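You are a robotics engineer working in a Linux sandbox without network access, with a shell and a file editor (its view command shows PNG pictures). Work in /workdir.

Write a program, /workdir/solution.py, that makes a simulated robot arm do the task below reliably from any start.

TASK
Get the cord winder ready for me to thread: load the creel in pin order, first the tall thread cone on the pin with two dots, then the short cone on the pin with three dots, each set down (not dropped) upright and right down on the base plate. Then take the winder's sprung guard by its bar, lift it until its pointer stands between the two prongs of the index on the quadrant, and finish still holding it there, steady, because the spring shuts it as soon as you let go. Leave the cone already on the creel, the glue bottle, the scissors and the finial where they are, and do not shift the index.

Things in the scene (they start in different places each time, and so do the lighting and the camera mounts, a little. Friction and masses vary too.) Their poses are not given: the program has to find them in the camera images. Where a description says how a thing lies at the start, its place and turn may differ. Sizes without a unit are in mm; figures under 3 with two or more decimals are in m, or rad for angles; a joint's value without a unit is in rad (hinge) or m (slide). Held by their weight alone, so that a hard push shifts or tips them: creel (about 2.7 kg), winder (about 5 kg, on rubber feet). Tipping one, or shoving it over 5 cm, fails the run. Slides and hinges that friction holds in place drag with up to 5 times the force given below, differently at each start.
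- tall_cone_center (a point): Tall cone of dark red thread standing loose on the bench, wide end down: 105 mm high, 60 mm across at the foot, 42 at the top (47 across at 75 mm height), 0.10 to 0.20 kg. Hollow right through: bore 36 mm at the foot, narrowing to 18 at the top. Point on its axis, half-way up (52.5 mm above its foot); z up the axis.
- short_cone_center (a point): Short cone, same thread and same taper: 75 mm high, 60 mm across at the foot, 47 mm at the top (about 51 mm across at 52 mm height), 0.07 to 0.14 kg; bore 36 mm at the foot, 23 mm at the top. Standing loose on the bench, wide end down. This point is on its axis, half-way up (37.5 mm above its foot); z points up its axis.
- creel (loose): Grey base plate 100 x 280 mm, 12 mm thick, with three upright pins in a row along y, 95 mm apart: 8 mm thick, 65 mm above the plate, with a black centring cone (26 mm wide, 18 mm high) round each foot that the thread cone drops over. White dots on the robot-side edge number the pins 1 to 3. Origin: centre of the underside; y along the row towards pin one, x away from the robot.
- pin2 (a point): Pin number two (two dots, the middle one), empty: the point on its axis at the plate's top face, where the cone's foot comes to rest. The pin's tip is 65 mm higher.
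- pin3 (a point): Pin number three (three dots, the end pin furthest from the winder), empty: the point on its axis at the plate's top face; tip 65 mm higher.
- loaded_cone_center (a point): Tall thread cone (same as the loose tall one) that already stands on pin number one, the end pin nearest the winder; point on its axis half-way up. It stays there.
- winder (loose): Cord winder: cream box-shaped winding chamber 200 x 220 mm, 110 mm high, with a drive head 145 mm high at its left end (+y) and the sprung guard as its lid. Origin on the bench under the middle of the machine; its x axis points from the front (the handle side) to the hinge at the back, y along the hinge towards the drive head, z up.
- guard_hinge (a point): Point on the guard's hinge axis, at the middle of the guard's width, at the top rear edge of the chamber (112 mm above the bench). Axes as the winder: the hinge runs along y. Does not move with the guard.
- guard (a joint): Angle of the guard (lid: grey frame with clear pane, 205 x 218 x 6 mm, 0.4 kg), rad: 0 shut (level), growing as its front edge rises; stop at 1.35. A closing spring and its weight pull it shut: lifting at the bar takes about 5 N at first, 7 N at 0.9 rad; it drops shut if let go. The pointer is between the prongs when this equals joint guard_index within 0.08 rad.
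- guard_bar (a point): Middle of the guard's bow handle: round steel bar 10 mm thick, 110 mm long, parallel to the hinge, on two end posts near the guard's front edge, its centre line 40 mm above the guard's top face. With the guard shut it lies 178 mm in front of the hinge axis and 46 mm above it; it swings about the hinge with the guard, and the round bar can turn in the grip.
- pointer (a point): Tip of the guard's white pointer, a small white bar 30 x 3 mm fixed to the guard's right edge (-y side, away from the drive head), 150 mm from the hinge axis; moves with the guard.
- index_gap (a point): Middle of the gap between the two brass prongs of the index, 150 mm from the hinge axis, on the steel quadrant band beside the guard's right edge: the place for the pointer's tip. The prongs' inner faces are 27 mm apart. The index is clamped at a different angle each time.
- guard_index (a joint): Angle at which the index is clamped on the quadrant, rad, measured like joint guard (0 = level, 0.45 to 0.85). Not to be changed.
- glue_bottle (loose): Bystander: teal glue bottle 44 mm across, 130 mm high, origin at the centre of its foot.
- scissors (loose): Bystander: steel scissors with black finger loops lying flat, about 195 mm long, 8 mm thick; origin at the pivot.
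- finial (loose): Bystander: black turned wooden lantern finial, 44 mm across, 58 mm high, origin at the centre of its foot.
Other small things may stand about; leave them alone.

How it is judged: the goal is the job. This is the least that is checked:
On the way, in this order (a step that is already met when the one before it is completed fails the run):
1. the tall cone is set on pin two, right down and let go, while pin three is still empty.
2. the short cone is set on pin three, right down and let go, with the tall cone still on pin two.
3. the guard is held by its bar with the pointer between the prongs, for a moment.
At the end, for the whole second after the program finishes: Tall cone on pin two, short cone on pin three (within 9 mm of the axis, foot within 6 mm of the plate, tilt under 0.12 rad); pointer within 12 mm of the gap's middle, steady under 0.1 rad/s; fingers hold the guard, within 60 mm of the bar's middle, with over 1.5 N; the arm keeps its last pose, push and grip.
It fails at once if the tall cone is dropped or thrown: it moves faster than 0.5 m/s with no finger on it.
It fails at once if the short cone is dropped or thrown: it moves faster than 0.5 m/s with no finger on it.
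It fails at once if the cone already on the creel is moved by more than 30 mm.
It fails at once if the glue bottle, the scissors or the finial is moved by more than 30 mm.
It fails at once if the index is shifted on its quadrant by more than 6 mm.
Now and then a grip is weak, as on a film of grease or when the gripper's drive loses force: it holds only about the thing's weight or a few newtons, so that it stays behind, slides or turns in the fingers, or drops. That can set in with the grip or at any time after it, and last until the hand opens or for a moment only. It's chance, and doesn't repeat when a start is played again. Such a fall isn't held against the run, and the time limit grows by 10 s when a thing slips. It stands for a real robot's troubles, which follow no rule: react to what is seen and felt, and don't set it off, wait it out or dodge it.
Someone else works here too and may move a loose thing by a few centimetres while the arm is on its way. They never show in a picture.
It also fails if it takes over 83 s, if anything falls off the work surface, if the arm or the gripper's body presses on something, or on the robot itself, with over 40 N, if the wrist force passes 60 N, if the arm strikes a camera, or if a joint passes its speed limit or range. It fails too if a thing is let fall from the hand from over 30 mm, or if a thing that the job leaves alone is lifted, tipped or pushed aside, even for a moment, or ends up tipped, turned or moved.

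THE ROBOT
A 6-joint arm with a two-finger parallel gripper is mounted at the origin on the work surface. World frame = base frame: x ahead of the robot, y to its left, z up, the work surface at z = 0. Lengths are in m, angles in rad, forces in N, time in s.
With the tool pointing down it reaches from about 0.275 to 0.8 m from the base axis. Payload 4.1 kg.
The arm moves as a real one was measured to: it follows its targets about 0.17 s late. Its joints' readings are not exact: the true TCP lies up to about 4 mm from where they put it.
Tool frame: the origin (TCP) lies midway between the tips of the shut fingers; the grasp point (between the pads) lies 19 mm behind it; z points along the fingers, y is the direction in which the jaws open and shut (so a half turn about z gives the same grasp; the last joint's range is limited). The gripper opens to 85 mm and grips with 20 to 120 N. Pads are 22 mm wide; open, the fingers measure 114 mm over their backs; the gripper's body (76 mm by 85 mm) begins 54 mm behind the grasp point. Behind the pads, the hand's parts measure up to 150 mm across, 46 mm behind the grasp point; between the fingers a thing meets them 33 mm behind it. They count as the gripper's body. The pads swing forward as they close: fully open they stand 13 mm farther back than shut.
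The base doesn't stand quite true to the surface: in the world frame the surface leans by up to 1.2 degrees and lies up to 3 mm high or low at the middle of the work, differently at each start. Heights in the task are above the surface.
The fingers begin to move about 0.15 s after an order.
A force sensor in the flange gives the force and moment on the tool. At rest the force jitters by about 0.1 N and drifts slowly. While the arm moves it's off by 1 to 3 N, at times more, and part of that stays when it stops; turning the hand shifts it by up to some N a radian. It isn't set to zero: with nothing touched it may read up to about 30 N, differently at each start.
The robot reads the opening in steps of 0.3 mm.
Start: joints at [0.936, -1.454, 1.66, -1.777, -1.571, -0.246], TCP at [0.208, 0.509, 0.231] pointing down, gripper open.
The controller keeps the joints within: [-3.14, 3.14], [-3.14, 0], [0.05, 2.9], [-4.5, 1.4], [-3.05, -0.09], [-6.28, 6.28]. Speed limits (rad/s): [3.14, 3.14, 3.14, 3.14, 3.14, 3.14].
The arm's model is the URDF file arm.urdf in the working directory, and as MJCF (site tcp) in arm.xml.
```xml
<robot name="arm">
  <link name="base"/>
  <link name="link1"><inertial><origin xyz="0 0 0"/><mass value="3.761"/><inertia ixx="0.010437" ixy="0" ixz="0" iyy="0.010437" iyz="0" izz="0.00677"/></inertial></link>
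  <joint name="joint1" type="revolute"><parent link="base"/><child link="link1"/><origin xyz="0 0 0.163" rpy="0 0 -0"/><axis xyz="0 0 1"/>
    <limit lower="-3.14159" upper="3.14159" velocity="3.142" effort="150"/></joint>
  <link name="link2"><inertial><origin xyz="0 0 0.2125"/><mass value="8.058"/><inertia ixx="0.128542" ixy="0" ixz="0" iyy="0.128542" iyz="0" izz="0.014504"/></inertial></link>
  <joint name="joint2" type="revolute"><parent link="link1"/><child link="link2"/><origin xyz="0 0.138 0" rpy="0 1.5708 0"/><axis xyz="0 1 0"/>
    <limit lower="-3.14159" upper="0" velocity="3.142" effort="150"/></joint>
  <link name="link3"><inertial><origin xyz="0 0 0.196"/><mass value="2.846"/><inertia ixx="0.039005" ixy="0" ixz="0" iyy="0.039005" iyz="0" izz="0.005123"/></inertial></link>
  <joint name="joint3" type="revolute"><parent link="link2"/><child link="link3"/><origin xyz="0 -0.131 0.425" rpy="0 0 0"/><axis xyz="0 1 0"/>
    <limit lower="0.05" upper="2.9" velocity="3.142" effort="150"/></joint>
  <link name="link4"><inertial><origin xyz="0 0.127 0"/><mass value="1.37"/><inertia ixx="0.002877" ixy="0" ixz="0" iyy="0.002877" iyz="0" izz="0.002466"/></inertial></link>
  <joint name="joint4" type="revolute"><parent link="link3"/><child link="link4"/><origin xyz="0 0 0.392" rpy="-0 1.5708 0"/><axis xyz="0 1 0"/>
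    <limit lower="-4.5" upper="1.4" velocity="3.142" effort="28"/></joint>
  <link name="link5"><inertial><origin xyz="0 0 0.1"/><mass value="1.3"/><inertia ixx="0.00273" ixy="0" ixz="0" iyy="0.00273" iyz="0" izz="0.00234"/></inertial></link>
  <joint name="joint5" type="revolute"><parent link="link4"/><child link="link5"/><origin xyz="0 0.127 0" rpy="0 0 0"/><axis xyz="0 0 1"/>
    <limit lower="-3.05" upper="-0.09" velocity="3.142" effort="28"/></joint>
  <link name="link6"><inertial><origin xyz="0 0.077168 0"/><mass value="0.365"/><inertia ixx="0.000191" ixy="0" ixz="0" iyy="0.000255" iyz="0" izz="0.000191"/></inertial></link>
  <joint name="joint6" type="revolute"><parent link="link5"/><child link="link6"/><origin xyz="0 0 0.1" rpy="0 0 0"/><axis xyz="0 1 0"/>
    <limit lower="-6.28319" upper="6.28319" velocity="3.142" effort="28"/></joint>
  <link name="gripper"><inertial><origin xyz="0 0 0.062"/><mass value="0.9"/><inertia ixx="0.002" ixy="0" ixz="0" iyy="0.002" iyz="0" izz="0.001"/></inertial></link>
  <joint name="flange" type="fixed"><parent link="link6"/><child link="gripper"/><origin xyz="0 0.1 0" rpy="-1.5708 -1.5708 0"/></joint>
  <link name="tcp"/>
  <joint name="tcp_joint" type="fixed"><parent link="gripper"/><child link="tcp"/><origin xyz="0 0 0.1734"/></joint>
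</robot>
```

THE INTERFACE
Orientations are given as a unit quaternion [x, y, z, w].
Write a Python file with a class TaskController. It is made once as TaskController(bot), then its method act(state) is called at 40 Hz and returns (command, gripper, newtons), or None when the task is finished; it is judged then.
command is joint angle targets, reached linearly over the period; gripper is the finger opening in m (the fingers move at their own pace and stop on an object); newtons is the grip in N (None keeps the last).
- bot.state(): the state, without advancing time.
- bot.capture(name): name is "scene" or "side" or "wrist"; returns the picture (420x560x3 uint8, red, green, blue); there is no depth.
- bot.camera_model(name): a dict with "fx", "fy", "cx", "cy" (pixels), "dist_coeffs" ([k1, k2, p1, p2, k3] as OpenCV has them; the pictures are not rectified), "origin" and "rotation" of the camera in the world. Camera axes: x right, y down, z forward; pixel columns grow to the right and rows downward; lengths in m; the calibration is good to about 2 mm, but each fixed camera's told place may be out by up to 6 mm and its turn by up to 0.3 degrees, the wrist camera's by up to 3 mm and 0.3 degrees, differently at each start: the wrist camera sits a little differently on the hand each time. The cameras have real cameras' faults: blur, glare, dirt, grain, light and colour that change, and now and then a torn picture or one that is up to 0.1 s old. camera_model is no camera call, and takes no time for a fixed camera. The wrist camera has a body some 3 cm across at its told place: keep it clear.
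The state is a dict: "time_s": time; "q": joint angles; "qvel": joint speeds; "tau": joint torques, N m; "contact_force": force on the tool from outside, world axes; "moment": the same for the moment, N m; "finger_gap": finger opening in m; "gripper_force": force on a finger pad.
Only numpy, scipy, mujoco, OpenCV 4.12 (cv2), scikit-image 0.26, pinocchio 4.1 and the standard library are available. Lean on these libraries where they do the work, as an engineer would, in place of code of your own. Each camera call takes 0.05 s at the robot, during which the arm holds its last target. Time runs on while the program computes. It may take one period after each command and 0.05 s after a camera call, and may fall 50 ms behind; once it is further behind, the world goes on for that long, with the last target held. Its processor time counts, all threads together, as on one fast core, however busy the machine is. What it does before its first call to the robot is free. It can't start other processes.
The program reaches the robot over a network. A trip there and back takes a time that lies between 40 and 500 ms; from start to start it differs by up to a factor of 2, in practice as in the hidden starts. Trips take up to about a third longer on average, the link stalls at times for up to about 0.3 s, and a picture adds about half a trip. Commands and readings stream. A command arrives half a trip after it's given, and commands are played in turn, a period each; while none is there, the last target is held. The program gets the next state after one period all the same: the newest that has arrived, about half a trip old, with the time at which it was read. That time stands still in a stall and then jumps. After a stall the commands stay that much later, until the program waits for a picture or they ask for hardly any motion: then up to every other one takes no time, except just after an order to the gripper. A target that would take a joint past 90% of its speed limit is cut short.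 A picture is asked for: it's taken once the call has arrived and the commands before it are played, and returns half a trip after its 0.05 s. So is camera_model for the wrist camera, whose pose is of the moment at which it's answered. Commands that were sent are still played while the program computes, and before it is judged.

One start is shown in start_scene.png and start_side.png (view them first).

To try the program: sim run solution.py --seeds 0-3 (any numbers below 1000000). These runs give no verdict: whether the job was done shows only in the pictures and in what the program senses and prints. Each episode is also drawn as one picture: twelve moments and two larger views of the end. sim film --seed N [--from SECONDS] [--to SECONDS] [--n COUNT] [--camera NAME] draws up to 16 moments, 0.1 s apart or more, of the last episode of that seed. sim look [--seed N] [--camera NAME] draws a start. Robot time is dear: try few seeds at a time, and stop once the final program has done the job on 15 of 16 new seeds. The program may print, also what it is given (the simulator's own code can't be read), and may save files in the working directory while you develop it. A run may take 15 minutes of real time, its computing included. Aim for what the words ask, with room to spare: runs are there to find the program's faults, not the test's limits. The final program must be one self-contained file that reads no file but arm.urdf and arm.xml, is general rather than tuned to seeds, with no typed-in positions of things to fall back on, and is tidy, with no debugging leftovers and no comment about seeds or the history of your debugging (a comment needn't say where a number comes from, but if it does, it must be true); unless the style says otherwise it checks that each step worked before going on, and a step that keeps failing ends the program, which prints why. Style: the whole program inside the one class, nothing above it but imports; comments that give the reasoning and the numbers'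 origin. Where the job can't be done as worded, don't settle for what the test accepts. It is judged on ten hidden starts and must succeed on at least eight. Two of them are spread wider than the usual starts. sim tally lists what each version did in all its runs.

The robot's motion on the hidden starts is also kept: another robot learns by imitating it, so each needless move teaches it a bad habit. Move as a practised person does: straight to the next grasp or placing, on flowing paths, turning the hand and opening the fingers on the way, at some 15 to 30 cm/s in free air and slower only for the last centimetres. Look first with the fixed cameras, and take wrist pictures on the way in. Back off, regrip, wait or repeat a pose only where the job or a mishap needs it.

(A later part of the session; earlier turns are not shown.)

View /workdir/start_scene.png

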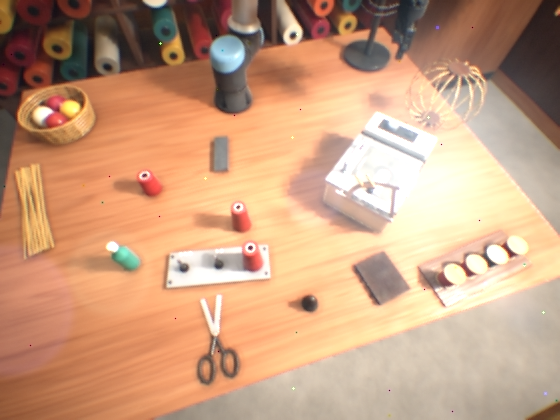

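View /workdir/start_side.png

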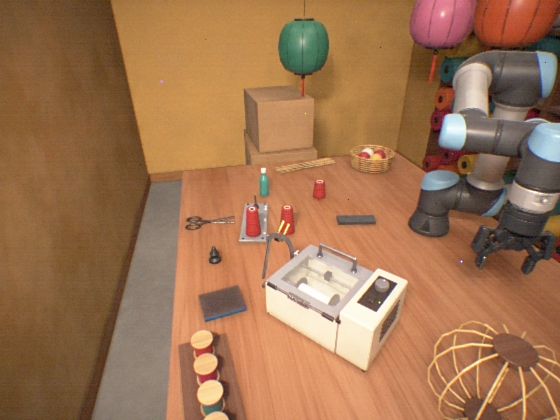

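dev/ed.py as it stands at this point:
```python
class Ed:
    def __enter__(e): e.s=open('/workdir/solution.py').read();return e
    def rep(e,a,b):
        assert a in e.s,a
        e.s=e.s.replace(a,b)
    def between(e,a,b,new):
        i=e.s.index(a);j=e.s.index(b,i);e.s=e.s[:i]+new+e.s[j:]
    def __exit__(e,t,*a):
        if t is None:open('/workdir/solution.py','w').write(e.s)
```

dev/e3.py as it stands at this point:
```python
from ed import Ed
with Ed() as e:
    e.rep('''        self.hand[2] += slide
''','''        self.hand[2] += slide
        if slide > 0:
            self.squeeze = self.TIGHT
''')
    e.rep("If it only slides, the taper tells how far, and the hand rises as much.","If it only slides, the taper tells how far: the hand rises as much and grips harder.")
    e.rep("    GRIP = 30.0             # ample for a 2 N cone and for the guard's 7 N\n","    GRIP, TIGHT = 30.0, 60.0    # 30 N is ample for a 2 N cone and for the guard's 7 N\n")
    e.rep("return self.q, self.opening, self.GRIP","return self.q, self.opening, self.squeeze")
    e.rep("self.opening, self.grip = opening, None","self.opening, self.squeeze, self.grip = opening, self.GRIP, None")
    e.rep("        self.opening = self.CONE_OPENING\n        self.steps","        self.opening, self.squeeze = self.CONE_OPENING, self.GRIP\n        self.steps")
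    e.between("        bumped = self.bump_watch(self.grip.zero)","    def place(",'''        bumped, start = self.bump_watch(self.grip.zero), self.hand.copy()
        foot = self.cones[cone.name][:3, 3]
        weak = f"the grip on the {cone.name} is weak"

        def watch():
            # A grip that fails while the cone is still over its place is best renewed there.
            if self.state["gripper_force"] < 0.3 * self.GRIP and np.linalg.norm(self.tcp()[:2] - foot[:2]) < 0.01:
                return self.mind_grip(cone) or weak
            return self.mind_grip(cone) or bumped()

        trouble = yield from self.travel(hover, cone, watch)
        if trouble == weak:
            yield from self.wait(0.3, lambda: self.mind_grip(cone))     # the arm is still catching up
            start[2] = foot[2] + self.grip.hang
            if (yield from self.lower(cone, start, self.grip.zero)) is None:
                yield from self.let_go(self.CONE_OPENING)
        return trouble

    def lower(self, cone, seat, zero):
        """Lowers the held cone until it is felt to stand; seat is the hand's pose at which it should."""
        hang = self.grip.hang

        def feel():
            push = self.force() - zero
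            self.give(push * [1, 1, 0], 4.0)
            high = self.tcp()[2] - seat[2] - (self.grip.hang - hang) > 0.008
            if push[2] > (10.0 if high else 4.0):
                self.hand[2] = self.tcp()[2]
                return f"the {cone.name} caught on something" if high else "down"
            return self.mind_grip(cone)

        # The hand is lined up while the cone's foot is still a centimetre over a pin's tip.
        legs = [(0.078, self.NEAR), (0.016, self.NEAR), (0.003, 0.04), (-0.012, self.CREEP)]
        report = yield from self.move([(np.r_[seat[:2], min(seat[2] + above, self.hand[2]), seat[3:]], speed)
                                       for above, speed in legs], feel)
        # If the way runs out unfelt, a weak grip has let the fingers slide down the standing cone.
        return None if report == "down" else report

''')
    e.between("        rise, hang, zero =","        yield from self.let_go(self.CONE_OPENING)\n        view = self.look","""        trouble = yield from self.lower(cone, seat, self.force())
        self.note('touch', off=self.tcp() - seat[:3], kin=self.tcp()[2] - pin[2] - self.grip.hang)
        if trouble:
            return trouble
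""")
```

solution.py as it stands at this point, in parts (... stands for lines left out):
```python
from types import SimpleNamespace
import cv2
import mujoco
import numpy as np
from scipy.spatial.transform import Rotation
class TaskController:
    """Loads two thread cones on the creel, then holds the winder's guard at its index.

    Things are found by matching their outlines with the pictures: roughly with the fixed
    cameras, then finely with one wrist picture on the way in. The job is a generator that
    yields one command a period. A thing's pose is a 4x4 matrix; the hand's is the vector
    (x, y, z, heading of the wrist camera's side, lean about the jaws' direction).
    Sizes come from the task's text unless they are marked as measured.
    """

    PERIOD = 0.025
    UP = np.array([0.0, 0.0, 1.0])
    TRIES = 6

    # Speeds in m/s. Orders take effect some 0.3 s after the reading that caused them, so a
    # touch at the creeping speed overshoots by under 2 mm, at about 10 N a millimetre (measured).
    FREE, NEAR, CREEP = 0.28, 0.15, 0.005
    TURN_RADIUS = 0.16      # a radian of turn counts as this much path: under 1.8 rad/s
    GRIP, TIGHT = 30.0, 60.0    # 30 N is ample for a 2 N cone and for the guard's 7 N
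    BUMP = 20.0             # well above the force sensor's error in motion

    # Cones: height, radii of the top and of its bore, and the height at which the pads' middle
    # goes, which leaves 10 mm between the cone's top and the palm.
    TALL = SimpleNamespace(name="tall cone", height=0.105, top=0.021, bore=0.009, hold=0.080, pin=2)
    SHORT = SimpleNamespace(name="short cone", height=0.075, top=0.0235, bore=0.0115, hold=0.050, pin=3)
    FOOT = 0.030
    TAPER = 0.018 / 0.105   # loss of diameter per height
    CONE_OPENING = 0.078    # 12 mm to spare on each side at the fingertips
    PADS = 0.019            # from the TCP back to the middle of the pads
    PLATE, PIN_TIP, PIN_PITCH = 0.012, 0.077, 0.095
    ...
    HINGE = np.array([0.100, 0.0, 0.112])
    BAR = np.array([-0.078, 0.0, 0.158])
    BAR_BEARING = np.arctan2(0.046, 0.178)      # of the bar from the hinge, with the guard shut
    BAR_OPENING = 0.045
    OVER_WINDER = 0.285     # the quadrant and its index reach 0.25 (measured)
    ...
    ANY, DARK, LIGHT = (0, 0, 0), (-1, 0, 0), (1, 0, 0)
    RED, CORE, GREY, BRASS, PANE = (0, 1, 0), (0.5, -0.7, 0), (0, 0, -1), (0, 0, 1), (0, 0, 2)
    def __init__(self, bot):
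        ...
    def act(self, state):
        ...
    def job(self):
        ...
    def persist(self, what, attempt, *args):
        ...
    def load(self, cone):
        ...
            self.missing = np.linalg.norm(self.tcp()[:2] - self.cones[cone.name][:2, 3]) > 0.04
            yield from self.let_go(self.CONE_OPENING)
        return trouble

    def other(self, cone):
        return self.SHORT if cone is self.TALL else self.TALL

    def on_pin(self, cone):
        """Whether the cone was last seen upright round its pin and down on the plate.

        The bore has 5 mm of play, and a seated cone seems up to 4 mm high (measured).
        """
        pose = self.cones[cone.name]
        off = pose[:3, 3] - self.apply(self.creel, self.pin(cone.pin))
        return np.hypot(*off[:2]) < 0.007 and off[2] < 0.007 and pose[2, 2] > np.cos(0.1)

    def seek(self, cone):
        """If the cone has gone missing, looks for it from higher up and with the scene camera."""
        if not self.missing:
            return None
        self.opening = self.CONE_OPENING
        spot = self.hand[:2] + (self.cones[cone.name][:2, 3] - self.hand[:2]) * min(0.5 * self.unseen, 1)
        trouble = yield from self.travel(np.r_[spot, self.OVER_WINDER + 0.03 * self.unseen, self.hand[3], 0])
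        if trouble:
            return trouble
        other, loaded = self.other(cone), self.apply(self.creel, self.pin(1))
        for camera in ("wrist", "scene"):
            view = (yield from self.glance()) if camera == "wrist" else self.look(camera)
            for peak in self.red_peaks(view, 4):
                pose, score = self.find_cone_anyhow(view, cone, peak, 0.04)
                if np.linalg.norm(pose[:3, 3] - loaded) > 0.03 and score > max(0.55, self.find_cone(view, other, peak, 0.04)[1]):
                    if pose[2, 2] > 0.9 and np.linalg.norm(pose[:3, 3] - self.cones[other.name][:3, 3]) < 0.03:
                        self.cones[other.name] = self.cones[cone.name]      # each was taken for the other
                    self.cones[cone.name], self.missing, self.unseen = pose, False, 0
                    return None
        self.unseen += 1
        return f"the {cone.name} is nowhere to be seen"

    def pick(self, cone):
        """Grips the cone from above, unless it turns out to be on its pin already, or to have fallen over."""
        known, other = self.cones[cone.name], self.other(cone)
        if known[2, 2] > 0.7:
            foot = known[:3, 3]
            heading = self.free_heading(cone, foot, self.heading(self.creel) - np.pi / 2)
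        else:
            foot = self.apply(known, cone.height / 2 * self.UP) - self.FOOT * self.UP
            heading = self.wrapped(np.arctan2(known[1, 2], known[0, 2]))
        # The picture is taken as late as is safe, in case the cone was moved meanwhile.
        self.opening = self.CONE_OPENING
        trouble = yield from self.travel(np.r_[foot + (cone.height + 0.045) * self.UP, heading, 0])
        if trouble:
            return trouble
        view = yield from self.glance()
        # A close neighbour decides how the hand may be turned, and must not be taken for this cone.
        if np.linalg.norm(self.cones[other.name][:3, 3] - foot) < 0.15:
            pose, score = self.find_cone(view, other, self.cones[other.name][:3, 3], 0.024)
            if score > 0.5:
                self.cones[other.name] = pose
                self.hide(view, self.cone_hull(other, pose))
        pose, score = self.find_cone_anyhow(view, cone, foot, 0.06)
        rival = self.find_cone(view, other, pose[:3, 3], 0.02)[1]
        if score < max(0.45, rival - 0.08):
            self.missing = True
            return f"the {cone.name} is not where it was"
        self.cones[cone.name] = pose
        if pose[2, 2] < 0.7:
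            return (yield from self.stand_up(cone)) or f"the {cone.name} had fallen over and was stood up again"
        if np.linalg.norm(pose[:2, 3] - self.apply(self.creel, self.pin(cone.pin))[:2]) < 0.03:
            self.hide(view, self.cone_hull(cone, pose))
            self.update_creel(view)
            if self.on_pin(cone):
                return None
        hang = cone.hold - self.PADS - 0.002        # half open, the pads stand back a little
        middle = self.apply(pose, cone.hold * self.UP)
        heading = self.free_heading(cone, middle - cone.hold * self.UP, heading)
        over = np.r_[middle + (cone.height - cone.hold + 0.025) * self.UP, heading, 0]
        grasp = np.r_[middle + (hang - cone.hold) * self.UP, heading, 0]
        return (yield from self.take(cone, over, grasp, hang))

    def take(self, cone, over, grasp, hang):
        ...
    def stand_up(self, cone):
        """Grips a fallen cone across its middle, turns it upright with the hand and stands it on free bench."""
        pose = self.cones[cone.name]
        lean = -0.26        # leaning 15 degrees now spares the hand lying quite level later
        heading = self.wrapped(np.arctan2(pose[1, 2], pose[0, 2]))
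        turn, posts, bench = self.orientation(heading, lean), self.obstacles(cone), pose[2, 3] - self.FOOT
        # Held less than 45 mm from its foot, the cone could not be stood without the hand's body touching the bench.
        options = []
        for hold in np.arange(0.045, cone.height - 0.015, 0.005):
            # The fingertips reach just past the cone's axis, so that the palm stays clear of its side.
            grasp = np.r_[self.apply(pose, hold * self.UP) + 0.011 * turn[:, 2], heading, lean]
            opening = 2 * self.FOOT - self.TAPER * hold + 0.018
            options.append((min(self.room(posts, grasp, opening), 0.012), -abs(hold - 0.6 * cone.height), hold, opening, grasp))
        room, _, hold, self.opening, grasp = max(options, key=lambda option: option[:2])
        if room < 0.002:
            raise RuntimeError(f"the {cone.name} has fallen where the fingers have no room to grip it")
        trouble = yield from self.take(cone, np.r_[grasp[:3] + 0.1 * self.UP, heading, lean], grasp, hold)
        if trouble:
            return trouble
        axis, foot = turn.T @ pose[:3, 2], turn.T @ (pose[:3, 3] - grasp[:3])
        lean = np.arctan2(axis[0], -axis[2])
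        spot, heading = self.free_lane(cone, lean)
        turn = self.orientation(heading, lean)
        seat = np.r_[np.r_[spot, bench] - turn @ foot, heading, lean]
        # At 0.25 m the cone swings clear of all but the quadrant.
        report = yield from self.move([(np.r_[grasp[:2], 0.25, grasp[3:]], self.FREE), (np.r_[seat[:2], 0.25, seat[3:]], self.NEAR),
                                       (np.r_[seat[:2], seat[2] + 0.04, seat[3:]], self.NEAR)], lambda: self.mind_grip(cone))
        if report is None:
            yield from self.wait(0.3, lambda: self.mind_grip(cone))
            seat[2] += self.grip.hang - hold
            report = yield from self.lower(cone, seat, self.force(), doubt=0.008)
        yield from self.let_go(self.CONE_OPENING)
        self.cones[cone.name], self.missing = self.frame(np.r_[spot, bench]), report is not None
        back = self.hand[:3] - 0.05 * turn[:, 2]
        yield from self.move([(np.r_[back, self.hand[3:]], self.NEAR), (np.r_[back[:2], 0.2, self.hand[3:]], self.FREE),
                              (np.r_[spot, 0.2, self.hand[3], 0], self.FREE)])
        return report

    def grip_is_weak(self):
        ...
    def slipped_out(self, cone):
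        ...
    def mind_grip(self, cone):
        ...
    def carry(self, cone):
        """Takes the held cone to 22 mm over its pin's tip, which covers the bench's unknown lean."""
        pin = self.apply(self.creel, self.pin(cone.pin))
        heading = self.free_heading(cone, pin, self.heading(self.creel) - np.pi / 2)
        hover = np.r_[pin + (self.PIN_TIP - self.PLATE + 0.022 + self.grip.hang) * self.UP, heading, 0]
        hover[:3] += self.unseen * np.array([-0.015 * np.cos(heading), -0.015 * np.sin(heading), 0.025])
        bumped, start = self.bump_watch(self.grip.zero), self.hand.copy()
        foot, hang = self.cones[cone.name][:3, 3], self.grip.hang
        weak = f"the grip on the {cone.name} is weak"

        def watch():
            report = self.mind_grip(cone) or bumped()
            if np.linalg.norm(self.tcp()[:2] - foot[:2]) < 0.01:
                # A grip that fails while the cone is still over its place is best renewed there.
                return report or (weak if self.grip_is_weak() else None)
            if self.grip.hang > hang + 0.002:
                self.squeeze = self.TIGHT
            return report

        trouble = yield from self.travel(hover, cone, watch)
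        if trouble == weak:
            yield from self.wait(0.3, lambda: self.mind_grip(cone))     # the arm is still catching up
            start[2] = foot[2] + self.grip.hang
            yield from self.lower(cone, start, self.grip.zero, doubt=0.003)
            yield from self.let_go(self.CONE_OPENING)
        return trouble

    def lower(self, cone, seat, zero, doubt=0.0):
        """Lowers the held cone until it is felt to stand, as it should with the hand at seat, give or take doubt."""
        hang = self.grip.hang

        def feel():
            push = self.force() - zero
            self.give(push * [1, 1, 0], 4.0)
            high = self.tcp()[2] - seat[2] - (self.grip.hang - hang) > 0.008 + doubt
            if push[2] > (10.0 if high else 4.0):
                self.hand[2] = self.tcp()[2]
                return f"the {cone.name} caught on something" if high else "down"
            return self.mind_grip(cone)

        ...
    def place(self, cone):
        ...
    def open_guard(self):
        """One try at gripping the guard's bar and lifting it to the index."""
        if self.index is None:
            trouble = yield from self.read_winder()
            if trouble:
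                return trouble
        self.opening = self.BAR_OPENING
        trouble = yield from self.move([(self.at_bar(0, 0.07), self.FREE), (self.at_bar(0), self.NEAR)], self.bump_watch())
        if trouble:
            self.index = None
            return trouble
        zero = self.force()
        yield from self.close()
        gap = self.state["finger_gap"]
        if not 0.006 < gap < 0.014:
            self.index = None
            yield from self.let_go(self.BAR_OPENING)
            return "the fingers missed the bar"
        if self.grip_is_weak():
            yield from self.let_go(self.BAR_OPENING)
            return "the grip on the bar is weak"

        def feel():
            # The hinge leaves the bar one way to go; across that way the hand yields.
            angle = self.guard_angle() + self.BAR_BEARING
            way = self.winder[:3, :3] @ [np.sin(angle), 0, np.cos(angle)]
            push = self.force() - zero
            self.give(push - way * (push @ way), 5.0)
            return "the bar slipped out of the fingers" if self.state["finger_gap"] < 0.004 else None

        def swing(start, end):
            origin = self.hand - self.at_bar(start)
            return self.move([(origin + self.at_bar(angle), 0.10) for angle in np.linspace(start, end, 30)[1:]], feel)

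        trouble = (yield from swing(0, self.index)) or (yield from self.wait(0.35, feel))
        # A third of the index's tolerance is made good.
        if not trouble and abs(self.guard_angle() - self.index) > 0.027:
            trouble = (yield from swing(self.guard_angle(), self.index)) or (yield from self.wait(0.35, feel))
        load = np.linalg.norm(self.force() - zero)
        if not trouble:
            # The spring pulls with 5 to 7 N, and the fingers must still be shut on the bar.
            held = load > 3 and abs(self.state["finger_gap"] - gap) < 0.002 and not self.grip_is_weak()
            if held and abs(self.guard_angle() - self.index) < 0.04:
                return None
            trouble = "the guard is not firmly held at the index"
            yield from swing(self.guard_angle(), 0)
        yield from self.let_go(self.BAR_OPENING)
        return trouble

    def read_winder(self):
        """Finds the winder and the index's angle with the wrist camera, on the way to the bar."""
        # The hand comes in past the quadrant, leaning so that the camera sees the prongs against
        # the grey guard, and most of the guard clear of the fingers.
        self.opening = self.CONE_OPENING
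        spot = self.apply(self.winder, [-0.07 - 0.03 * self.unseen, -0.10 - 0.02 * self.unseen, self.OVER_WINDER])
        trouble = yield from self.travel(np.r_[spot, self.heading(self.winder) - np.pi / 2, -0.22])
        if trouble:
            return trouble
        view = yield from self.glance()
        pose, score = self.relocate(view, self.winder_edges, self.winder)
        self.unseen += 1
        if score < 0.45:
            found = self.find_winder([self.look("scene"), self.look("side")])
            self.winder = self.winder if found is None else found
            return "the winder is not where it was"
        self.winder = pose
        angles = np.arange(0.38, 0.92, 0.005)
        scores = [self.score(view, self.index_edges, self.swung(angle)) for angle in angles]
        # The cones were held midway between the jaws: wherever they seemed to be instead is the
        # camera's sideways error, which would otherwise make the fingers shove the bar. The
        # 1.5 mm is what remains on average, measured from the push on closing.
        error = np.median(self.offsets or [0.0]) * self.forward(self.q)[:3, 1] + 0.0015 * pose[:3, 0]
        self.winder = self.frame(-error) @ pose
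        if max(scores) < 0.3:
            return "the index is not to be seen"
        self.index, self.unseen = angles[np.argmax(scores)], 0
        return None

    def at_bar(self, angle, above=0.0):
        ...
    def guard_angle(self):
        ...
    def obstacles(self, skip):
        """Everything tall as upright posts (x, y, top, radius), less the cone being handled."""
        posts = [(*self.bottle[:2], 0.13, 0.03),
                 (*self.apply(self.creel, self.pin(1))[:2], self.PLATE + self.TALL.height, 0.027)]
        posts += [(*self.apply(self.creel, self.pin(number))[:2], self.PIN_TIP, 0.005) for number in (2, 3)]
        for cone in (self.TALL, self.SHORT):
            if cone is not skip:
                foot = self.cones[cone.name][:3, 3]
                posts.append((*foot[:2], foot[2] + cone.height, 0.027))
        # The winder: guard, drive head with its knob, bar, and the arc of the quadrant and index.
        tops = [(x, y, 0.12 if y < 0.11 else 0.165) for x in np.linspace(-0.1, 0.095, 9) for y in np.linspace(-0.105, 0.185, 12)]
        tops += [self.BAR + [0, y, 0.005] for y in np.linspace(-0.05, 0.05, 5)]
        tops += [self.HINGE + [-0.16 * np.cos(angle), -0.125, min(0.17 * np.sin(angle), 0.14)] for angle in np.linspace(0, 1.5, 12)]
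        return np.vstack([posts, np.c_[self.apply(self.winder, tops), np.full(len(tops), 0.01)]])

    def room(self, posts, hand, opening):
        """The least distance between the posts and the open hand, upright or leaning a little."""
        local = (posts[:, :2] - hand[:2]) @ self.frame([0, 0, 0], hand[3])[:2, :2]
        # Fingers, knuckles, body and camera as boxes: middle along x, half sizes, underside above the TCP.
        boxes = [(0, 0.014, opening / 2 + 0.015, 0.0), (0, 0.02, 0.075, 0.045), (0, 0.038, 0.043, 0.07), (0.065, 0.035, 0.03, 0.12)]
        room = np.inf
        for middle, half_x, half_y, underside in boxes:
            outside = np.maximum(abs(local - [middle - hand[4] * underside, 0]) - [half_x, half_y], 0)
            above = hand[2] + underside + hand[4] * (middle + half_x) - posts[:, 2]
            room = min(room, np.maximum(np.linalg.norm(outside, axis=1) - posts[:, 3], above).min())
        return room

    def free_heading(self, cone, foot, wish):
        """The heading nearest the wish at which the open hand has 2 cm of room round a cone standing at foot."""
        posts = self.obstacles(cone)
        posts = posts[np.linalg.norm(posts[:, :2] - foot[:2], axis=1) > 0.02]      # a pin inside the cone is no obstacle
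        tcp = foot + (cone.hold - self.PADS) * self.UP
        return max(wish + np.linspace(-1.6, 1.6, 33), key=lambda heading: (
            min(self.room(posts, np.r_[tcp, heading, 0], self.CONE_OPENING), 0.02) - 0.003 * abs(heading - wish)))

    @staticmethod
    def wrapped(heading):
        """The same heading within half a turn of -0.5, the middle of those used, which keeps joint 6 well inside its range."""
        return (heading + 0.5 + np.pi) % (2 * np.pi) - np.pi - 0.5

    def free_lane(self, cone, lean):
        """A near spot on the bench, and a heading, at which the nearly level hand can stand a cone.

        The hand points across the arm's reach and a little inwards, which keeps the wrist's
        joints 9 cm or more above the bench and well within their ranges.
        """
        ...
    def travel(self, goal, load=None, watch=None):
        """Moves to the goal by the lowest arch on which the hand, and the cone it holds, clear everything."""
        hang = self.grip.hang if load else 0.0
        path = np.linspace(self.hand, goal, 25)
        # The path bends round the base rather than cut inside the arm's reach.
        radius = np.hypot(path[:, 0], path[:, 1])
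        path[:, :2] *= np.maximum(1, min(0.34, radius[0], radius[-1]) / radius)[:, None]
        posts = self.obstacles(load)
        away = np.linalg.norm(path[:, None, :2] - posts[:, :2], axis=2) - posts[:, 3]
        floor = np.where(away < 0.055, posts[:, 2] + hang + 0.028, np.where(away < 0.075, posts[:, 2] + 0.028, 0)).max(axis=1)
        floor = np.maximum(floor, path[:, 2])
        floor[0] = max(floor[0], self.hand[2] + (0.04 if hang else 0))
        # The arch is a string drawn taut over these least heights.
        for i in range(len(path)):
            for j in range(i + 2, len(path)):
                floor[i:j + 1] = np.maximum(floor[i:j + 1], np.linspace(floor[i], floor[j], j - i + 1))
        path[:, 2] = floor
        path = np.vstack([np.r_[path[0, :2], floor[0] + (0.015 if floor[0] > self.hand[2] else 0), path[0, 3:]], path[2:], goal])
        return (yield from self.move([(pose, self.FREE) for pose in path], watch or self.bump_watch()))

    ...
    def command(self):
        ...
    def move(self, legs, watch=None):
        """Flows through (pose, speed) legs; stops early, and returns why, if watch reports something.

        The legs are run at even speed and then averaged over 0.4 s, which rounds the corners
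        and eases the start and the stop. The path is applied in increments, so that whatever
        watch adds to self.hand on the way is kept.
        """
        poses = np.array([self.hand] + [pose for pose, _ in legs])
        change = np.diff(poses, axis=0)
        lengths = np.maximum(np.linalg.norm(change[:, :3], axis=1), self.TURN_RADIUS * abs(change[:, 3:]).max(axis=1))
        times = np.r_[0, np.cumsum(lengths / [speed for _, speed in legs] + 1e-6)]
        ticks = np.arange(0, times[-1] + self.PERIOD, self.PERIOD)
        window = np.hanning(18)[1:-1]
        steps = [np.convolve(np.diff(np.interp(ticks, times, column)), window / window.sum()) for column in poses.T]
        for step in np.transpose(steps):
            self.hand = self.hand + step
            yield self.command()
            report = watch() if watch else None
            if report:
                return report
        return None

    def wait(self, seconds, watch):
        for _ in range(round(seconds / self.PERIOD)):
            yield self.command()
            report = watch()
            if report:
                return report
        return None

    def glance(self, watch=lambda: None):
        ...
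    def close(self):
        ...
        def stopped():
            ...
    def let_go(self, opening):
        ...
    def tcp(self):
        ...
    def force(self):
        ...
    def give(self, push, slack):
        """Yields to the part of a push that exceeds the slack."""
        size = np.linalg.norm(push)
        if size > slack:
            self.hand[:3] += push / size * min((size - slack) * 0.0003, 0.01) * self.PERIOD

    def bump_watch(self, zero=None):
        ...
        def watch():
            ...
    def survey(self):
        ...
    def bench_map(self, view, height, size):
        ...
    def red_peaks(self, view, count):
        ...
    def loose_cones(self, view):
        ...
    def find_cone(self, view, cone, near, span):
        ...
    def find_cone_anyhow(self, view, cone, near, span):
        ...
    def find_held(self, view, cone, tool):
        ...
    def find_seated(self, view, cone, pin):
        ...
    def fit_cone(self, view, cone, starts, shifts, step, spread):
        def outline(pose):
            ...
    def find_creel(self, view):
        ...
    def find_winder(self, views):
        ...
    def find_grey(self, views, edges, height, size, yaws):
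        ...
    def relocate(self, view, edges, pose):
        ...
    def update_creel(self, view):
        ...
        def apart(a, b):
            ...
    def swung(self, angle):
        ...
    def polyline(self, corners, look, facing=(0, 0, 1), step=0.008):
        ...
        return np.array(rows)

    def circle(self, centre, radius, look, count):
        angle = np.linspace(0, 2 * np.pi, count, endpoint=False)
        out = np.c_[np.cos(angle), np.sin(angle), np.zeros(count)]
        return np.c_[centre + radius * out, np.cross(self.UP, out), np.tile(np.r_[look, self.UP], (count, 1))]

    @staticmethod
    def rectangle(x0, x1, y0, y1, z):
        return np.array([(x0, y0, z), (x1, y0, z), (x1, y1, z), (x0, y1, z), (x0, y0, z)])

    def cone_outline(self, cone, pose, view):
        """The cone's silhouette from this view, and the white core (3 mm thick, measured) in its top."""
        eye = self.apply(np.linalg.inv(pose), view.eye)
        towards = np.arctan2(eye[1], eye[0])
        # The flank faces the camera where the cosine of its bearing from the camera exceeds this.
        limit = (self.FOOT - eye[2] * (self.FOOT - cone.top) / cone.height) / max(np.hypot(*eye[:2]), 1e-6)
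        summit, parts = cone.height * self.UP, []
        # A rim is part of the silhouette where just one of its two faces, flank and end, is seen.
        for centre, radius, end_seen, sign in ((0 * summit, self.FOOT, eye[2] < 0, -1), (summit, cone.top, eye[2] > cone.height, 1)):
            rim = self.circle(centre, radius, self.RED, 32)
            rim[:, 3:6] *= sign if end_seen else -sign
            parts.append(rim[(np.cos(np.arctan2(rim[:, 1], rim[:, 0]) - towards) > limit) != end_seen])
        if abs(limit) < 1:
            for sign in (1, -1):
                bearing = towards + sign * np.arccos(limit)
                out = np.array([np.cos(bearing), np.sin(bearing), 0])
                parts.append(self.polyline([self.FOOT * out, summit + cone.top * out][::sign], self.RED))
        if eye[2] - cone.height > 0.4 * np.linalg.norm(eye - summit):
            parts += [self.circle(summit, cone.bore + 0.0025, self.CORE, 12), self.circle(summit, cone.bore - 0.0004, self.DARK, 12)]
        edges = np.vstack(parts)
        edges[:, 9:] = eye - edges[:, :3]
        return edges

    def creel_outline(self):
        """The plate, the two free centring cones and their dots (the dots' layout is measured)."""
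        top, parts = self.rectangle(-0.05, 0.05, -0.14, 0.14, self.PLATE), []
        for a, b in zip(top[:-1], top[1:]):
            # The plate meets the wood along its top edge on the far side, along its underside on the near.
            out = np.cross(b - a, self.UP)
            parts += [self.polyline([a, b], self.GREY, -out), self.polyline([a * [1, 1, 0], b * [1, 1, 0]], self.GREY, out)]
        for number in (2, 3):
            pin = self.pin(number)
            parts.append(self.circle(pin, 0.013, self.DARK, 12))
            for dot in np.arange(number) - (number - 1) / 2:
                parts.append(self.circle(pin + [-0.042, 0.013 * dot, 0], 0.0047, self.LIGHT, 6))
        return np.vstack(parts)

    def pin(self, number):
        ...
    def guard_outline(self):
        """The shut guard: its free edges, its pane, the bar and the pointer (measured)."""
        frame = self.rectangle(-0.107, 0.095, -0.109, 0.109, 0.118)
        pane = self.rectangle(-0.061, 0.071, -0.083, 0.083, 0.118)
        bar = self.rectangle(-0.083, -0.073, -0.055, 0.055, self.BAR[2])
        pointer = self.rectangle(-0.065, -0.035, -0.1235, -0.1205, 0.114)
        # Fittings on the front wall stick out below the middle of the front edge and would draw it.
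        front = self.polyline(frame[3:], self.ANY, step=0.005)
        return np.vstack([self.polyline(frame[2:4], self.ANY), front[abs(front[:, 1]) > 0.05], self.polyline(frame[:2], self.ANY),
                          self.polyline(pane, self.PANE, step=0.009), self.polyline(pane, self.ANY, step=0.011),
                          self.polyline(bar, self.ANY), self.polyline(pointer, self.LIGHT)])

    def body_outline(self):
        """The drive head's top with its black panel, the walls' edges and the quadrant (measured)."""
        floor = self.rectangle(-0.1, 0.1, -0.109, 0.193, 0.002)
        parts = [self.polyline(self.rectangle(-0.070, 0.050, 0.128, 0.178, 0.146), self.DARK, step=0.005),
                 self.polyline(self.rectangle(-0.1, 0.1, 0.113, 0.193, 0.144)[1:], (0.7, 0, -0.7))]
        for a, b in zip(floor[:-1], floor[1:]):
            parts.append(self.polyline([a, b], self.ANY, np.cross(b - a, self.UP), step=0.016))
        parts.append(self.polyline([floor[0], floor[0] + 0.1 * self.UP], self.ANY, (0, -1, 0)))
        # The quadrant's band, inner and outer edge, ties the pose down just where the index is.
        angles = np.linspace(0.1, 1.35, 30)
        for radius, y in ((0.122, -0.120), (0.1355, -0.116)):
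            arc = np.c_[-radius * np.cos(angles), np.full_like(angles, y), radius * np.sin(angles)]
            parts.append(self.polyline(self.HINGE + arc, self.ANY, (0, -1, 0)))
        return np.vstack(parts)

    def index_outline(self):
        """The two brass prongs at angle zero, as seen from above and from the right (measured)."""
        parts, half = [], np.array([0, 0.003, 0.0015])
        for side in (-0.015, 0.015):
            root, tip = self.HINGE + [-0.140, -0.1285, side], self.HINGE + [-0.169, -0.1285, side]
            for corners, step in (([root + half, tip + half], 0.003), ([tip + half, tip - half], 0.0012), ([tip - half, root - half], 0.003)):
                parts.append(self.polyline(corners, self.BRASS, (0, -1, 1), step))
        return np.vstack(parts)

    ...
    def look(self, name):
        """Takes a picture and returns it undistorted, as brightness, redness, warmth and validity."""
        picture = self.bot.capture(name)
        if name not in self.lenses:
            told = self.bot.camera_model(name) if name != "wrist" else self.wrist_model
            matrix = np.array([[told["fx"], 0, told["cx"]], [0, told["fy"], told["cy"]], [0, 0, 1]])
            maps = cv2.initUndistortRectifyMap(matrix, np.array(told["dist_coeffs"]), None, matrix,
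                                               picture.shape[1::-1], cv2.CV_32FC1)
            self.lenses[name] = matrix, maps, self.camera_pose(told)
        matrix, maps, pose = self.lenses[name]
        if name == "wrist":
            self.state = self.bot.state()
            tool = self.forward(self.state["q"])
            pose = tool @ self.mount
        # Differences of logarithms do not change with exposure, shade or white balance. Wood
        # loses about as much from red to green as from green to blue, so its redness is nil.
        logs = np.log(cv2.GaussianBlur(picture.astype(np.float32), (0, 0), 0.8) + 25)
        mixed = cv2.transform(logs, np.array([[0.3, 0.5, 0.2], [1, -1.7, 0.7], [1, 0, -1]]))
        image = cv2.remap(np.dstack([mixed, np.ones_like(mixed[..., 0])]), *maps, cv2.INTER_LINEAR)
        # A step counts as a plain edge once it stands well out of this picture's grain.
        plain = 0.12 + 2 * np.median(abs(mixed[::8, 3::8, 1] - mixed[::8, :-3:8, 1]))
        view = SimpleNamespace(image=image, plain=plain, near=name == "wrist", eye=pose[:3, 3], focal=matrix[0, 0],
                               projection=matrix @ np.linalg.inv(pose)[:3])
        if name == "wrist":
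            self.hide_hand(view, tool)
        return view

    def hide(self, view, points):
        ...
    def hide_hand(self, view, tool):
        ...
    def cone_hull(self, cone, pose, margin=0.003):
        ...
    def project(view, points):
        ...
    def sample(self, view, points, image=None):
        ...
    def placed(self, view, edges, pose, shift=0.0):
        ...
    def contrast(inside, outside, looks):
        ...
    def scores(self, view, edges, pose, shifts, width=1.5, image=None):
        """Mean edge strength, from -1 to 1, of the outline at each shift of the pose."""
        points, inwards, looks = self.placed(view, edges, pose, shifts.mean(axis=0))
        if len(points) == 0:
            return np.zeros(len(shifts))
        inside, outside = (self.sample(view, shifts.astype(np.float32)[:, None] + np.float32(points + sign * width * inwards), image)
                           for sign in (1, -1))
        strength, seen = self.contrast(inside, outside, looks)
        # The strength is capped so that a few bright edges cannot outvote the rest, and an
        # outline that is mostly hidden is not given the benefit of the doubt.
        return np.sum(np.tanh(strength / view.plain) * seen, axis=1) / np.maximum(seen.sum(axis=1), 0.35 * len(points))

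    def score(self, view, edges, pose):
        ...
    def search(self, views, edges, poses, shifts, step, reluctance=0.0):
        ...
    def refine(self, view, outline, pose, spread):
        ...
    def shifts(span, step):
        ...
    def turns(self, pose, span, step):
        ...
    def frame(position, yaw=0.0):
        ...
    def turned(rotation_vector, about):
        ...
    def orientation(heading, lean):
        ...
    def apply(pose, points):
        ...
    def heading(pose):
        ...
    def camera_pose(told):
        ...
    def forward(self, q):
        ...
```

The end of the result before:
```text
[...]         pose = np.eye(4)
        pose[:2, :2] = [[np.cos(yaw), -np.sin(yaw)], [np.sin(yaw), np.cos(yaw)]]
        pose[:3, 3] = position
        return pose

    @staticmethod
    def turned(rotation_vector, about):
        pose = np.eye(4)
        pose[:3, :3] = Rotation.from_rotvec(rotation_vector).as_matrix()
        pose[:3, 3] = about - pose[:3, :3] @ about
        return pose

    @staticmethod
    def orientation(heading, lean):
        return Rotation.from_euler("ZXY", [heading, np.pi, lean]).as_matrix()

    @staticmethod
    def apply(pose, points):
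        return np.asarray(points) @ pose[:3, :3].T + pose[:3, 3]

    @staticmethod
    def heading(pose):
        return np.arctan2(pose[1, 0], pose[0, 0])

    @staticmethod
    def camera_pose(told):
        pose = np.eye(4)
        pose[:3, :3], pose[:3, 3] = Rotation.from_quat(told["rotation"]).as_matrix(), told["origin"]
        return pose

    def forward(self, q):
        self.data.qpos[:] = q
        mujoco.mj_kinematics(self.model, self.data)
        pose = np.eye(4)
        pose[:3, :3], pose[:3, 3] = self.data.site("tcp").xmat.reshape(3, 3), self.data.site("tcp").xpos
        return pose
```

```bash
cd /workdir; cat > dev/e15.py <<'E'
from ed import Ed
with Ed() as e:
    e.between("    def wait(self","    def tcp(",'''    def wait_until(self, done, seconds, watch=None):
        """Holds the pose until done, for the given time at most; returns what watch reports, if anything."""
        for _ in range(round(seconds / self.PERIOD)):
            yield self.command()
            report = watch() if watch else None
            if report or done():
                return report
        return None

    def catch_up(self, watch=None):
        """Waits for the lagging arm to come within 1.5 mm of its target."""
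        return self.wait_until(lambda: np.linalg.norm(self.tcp() - self.hand[:3]) < 0.0015, 1.0, watch)

    def glance(self, watch=None):
        """A wrist picture as soon as the arm is all but still, since a picture may be 0.1 s old."""
        yield from self.catch_up(watch)
        return self.look("wrist")

    def close(self):
        """Shuts the fingers and waits until they press, or have stood still without for 0.3 s."""
        opening, self.opening = self.opening, 0.0
        gap, since = opening, np.inf

        def stopped():
            nonlocal gap, since
            if self.state["finger_gap"] < gap - 0.001:
                gap, since = self.state["finger_gap"], self.state["time_s"]
            return self.state["gripper_force"] > 0.6 * self.GRIP or self.state["time_s"] > since + 0.3
        yield from self.wait_until(stopped, 2.0)

    def let_go(self, opening):
        """Opens the fingers and waits until they are well on their way."""
        free = min(max(self.state["finger_gap"] + 0.004, opening - 0.025), opening - 0.002)
        self.opening, self.squeeze, self.grip = opening, self.GRIP, None
        yield from self.wait_until(lambda: self.state["finger_gap"] > free, 1.5)

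''')
    e.rep("yield from self.wait(0.3, lambda: self.mind_grip(cone))     # the arm is still catching up","yield from self.catch_up(lambda: self.mind_grip(cone))")
    e.rep("yield from self.wait(0.3, lambda: self.mind_grip(cone))","yield from self.catch_up(lambda: self.mind_grip(cone))")
    e.between("        def feel():\n            # The hinge leaves","    def read_winder(",'''        trouble = yield from self.swing(0, self.index, zero)
        # An error of more than a third of the index's tolerance is made good.
        if not trouble and abs(self.guard_angle() - self.index) > 0.027:
            trouble = yield from self.swing(self.guard_angle(), self.index, zero)
        if not trouble:
            # The spring must be felt (it pulls with 5 to 7 N), and the fingers must still be shut on the bar.
            loaded = np.linalg.norm(self.force() - zero) > 3
            firm = abs(self.state["finger_gap"] - gap) < 0.002 and not self.grip_is_weak()
            if loaded and firm and abs(self.guard_angle() - self.index) < 0.04:
                return None
            trouble = "the guard is not firmly held at the index"
            yield from self.swing(self.guard_angle(), 0, zero)
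        yield from self.let_go(self.BAR_OPENING)
        return trouble

    def swing(self, start, end, zero):
        """Takes the held bar along its arc from one guard angle to another."""
        def feel():
            # The hinge leaves the bar one way to go; across that way the hand yields.
            angle = self.guard_angle() + self.BAR_BEARING
            way = self.winder[:3, :3] @ [np.sin(angle), 0, np.cos(angle)]
            push = self.force() - zero
            self.give(push - way * (push @ way), 5.0)
            return "the bar slipped out of the fingers" if self.state["finger_gap"] < 0.004 else None

        yielded = self.hand - self.at_bar(start)
        arc = [(yielded + self.at_bar(angle), self.SWING) for angle in np.linspace(start, end, 30)[1:]]
        return (yield from self.move(arc, feel)) or (yield from self.catch_up(feel))

''')
    e.rep('''            return "the grip on the bar is weak"

''','''            return "the grip on the bar is weak"
''')
    e.between("    # Speeds in m/s.","    TURN_RADIUS",'''    # Speeds in m/s. Orders take effect some 0.3 s after the reading that caused them, and contacts
    # are about 10 N a millimetre stiff (both measured), so a touch at the creeping speed stays near 15 N.
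    FREE, NEAR, SWING, CREEP = 0.28, 0.15, 0.10, 0.005
''')
    e.rep("    GRIP, TIGHT = 30.0, 60.0    # 30 N is ample for a 2 N cone and for the guard's 7 N\n","    GRIP = 30.0             # ample for a 2 N cone and for the guard's 7 N\n    TIGHT = 60.0            # for a cone that has begun to slide\n")
    e.rep("which leaves 10 mm between","which leaves about 10 mm between")
    e.rep("    Sizes come from the task's text unless they are marked as measured.\n","""    An outline's score runs up to 1: a true match gives about 0.8, or 0.5 in glare or grain.
    Things' sizes come from the task's text unless they are marked as measured.
""")
    e.rep('''                if np.linalg.norm(pose[:3, 3] - loaded) > 0.03 and score > max(0.55, self.find_cone(view, other, peak, 0.04)[1]):
                    if pose[2, 2] > 0.9 and np.linalg.norm(pose[:3, 3] - self.cones[other.name][:3, 3]) < 0.03:
                        self.cones[other.name] = self.cones[cone.name]      # each was taken for the other
                    self.cones[cone.name], self.missing, self.unseen = pose, False, 0
                    return None
''','''                _, rival = self.find_cone(view, other, peak, 0.04)
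                if score < max(0.55, rival) or np.linalg.norm(pose[:3, 3] - loaded) < 0.03:
                    continue
                if pose[2, 2] > 0.9 and np.linalg.norm(pose[:3, 3] - self.cones[other.name][:3, 3]) < 0.03:
                    self.cones[other.name] = self.cones[cone.name]      # each was taken for the other
                self.cones[cone.name], self.missing, self.unseen = pose, False, 0
                return None
''')
    e.rep("        if known[2, 2] > 0.7:\n","        if not self.is_lying(known):\n");e.rep("        if pose[2, 2] < 0.7:\n","        if self.is_lying(pose):\n")
    e.rep("if pose[2, 2] > 0.9 and np.linalg","if not self.is_lying(pose) and np.linalg")
    e.rep("    def on_pin(self","    @staticmethod\n    def is_lying(pose):\n        return pose[2, 2] < 0.7\n\n    def on_pin(self")
    e.rep("        if np.linalg.norm(pose[:2, 3] - self.apply(self.creel, self.pin(cone.pin))[:2]) < 0.03:\n","        # A cone that slipped over its pin may have seated itself.\n        if np.linalg.norm(pose[:2, 3] - self.apply(self.creel, self.pin(cone.pin))[:2]) < 0.03:\n")
    e.rep("            options.append((min(self.room(posts, grasp, opening), 0.012), -abs(hold - 0.6 * cone.height), hold, opening, grasp))","            room = min(self.room(posts, grasp, opening), 0.012)\n            options.append((room, -abs(hold - 0.6 * cone.height), hold, opening, grasp))")
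    e.rep("# Held less than 45 mm from its foot, the cone could not be stood without the hand's body touching the bench.","# Held under 45 mm from its foot, the cone could not be stood with the hand's body well clear of the bench.")
    e.between("        report = yield from self.move([(np.r_[grasp[:2], 0.25","        if report is None:",'''        legs = [(np.r_[grasp[:2], 0.25, grasp[3:]], self.FREE), (np.r_[seat[:2], 0.25, seat[3:]], self.NEAR),
                (np.r_[seat[:2], seat[2] + 0.04, seat[3:]], self.NEAR)]
        report = yield from self.move(legs, lambda: self.mind_grip(cone))
''')
    e.between("        yield from self.move([(np.r_[back, self","        return report",'''        yield from self.move([(np.r_[back, self.hand[3:]], self.NEAR), (np.r_[back[:2], 0.2, self.hand[3:]], self.FREE),
                              (np.r_[spot, 0.2, self.hand[3], 0], self.FREE)])
''')
    e.between("        tops = [(x, y, 0.12","        return np.vstack([posts",'''        tops = [(x, y, 0.12 if y < 0.11 else 0.165)
                for x in np.linspace(-0.1, 0.095, 9) for y in np.linspace(-0.105, 0.185, 12)]
        tops += [self.BAR + [0, y, 0.005] for y in np.linspace(-0.05, 0.05, 5)]
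        tops += [self.HINGE + [-0.16 * np.cos(angle), -0.125, min(0.17 * np.sin(angle), 0.14)]
                 for angle in np.linspace(0, 1.5, 12)]
''')
    e.rep("(0, 0.02, 0.075, 0.045), (0, 0.038","(0, 0.02, 0.075, 0.045),\n                 (0, 0.038")
    e.rep("        posts = posts[np.linalg.norm(posts[:, :2] - foot[:2], axis=1) > 0.02]      # a pin inside the cone is no obstacle","        posts = posts[np.linalg.norm(posts[:, :2] - foot[:2], axis=1) > 0.02]      # not the pin inside the cone")
    e.rep('''"""The same heading within half a turn of -0.5, the middle of those used, which keeps joint 6 well inside its range."""''','''"""The same heading within half a turn of -0.5 rad, which keeps joint 6 well inside its range."""''')
    e.between("        floor = np.where(away","        floor = np.maximum(floor, path",'''        # The cone is 30 mm in radius and the open hand up to 75; 28 mm of headroom covers the
        # bench's lean and the rounding of corners.
        below = np.select([away < 0.055, away < 0.075], [hang, 0.0], -np.inf)
        floor = (posts[:, 2] + below + 0.028).max(axis=1)
''')
    e.rep("        floor[0] = max(floor[0], self.hand[2] + (0.04","        # A cone is first lifted straight, so that it is not tipped should it stay behind.\n        floor[0] = max(floor[0], self.hand[2] + (0.04")
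    e.between("        path = np.vstack([np.r_[path[0, :2]","        return (yield from self.move([(pose, self.FREE)",'''        if floor[0] > self.hand[2]:
            path[0, 2] += 0.015     # the turn out of a straight rise is the sharpest, and is cut the most
        path = np.vstack([path[0], path[2:], goal])
''')
    e.rep('''        """Yields to the part of a push that exceeds the slack."""''','''        """Yields to the part of a push that exceeds the slack, slowly enough to stay stable with the arm's lag."""''')
    e.rep("        for centre, radius, end_seen, sign in ((0 * summit, self.FOOT, eye[2] < 0, -1), (summit, cone.top, eye[2] > cone.height, 1)):","        ends = (np.zeros(3), self.FOOT, eye[2] < 0, -1), (summit, cone.top, eye[2] > cone.height, 1)\n        for centre, radius, end_seen, sign in ends:")
    e.rep("self.CORE, 12), self.circle(summit","self.CORE, 12),\n                      self.circle(summit")
    e.rep("self.GREY, -out), self.polyline","self.GREY, -out),\n                      self.polyline")
    e.rep("front[abs(front[:, 1]) > 0.05], self.polyline(frame[:2], self.ANY),","self.polyline(frame[:2], self.ANY),\n                          front[abs(front[:, 1]) > 0.05],")
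    e.between("            for corners, step in (([root","        return np.vstack(parts)",'''            corners = [root + half, tip + half, tip - half, root - half]
            for i, step in enumerate((0.003, 0.0012, 0.003)):
                parts.append(self.polyline(corners[i:i + 2], self.BRASS, (0, -1, 1), step))
''')
    e.between("        inside, outside = (self.sample(view, shifts","        strength, seen = self.contrast(inside",'''        offsets = np.float32(shifts)[:, None]
        inside, outside = (self.sample(view, offsets + np.float32(points + sign * width * inwards), image)
                           for sign in (1, -1))
''')
    e.rep('''# Differences of logarithms do not change with exposure, shade or white balance. Wood
        # loses about as much from red to green as from green to blue, so its redness is nil.''','''# Steps in the logarithms hardly change with exposure, shade or white balance. Redness is
        # weighted so that the orange wood has little of it and the thread stands out.''')
E
python dev/e15.py; awk 'length>120{print FNR": "$0}' solution.py
```

```text
270:         slide = np.clip((self.grip.gap - max(self.state["finger_gap"], 2 * cone.top)) / self.TAPER, 0, 0.1 * self.PERIOD)
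353:         return None if score > 0.3 and self.on_pin(cone) else f"the {cone.name} does not seem to be right down on its pin"
362:         trouble = yield from self.move([(self.at_bar(0, 0.07), self.FREE), (self.at_bar(0), self.NEAR)], self.bump_watch())
685:         spots = [self.find_cone(view, cone, peak, 0.028) for peak in self.red_peaks(view, 8) for cone in (self.TALL, self.SHORT)]
706:         tilted = [self.frame(near) @ self.turned(tilt * way, middle) for tilt in (0.13, 0.26, 0.39) for way in ways[::3]]
707:         lying = [self.frame(near + radius * self.UP - middle) @ self.turned((np.pi + self.TAPER) / 2 * way, middle) for way in ways]
708:         tilted, lying = (self.fit_cone(view, cone, starts, self.shifts(span, 0.005), 0.005, [0.02, 0.02, 0.005, lean, lean, 0.2])
721:         return max(found, self.fit_cone(view, cone, starts, self.shifts(0.008, 0.002), 0.002, spread), key=lambda fit: fit[1])
726:         return self.fit_cone(view, cone, starts, self.shifts(0.008, 0.002), 0.002, [0.01, 0.01, 0.005, 0.02, 0.02, 1e-4])
731:         pose, _ = max((self.search([view], outline(start), [start], shifts, step, reluctance=2.0) for start in starts), key=lambda fit: fit[1])
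752:         rough, _ = self.search(views, edges[::len(edges) // 90], [self.frame([0, 0, 0], yaw) for yaw in yaws], places, 0.012)
767:         pose, _ = self.search([view], edges[::2], self.turns(pose, 0.24, 0.06), self.shifts(0.056, 0.008), 0.007, reluctance=3.0)
```

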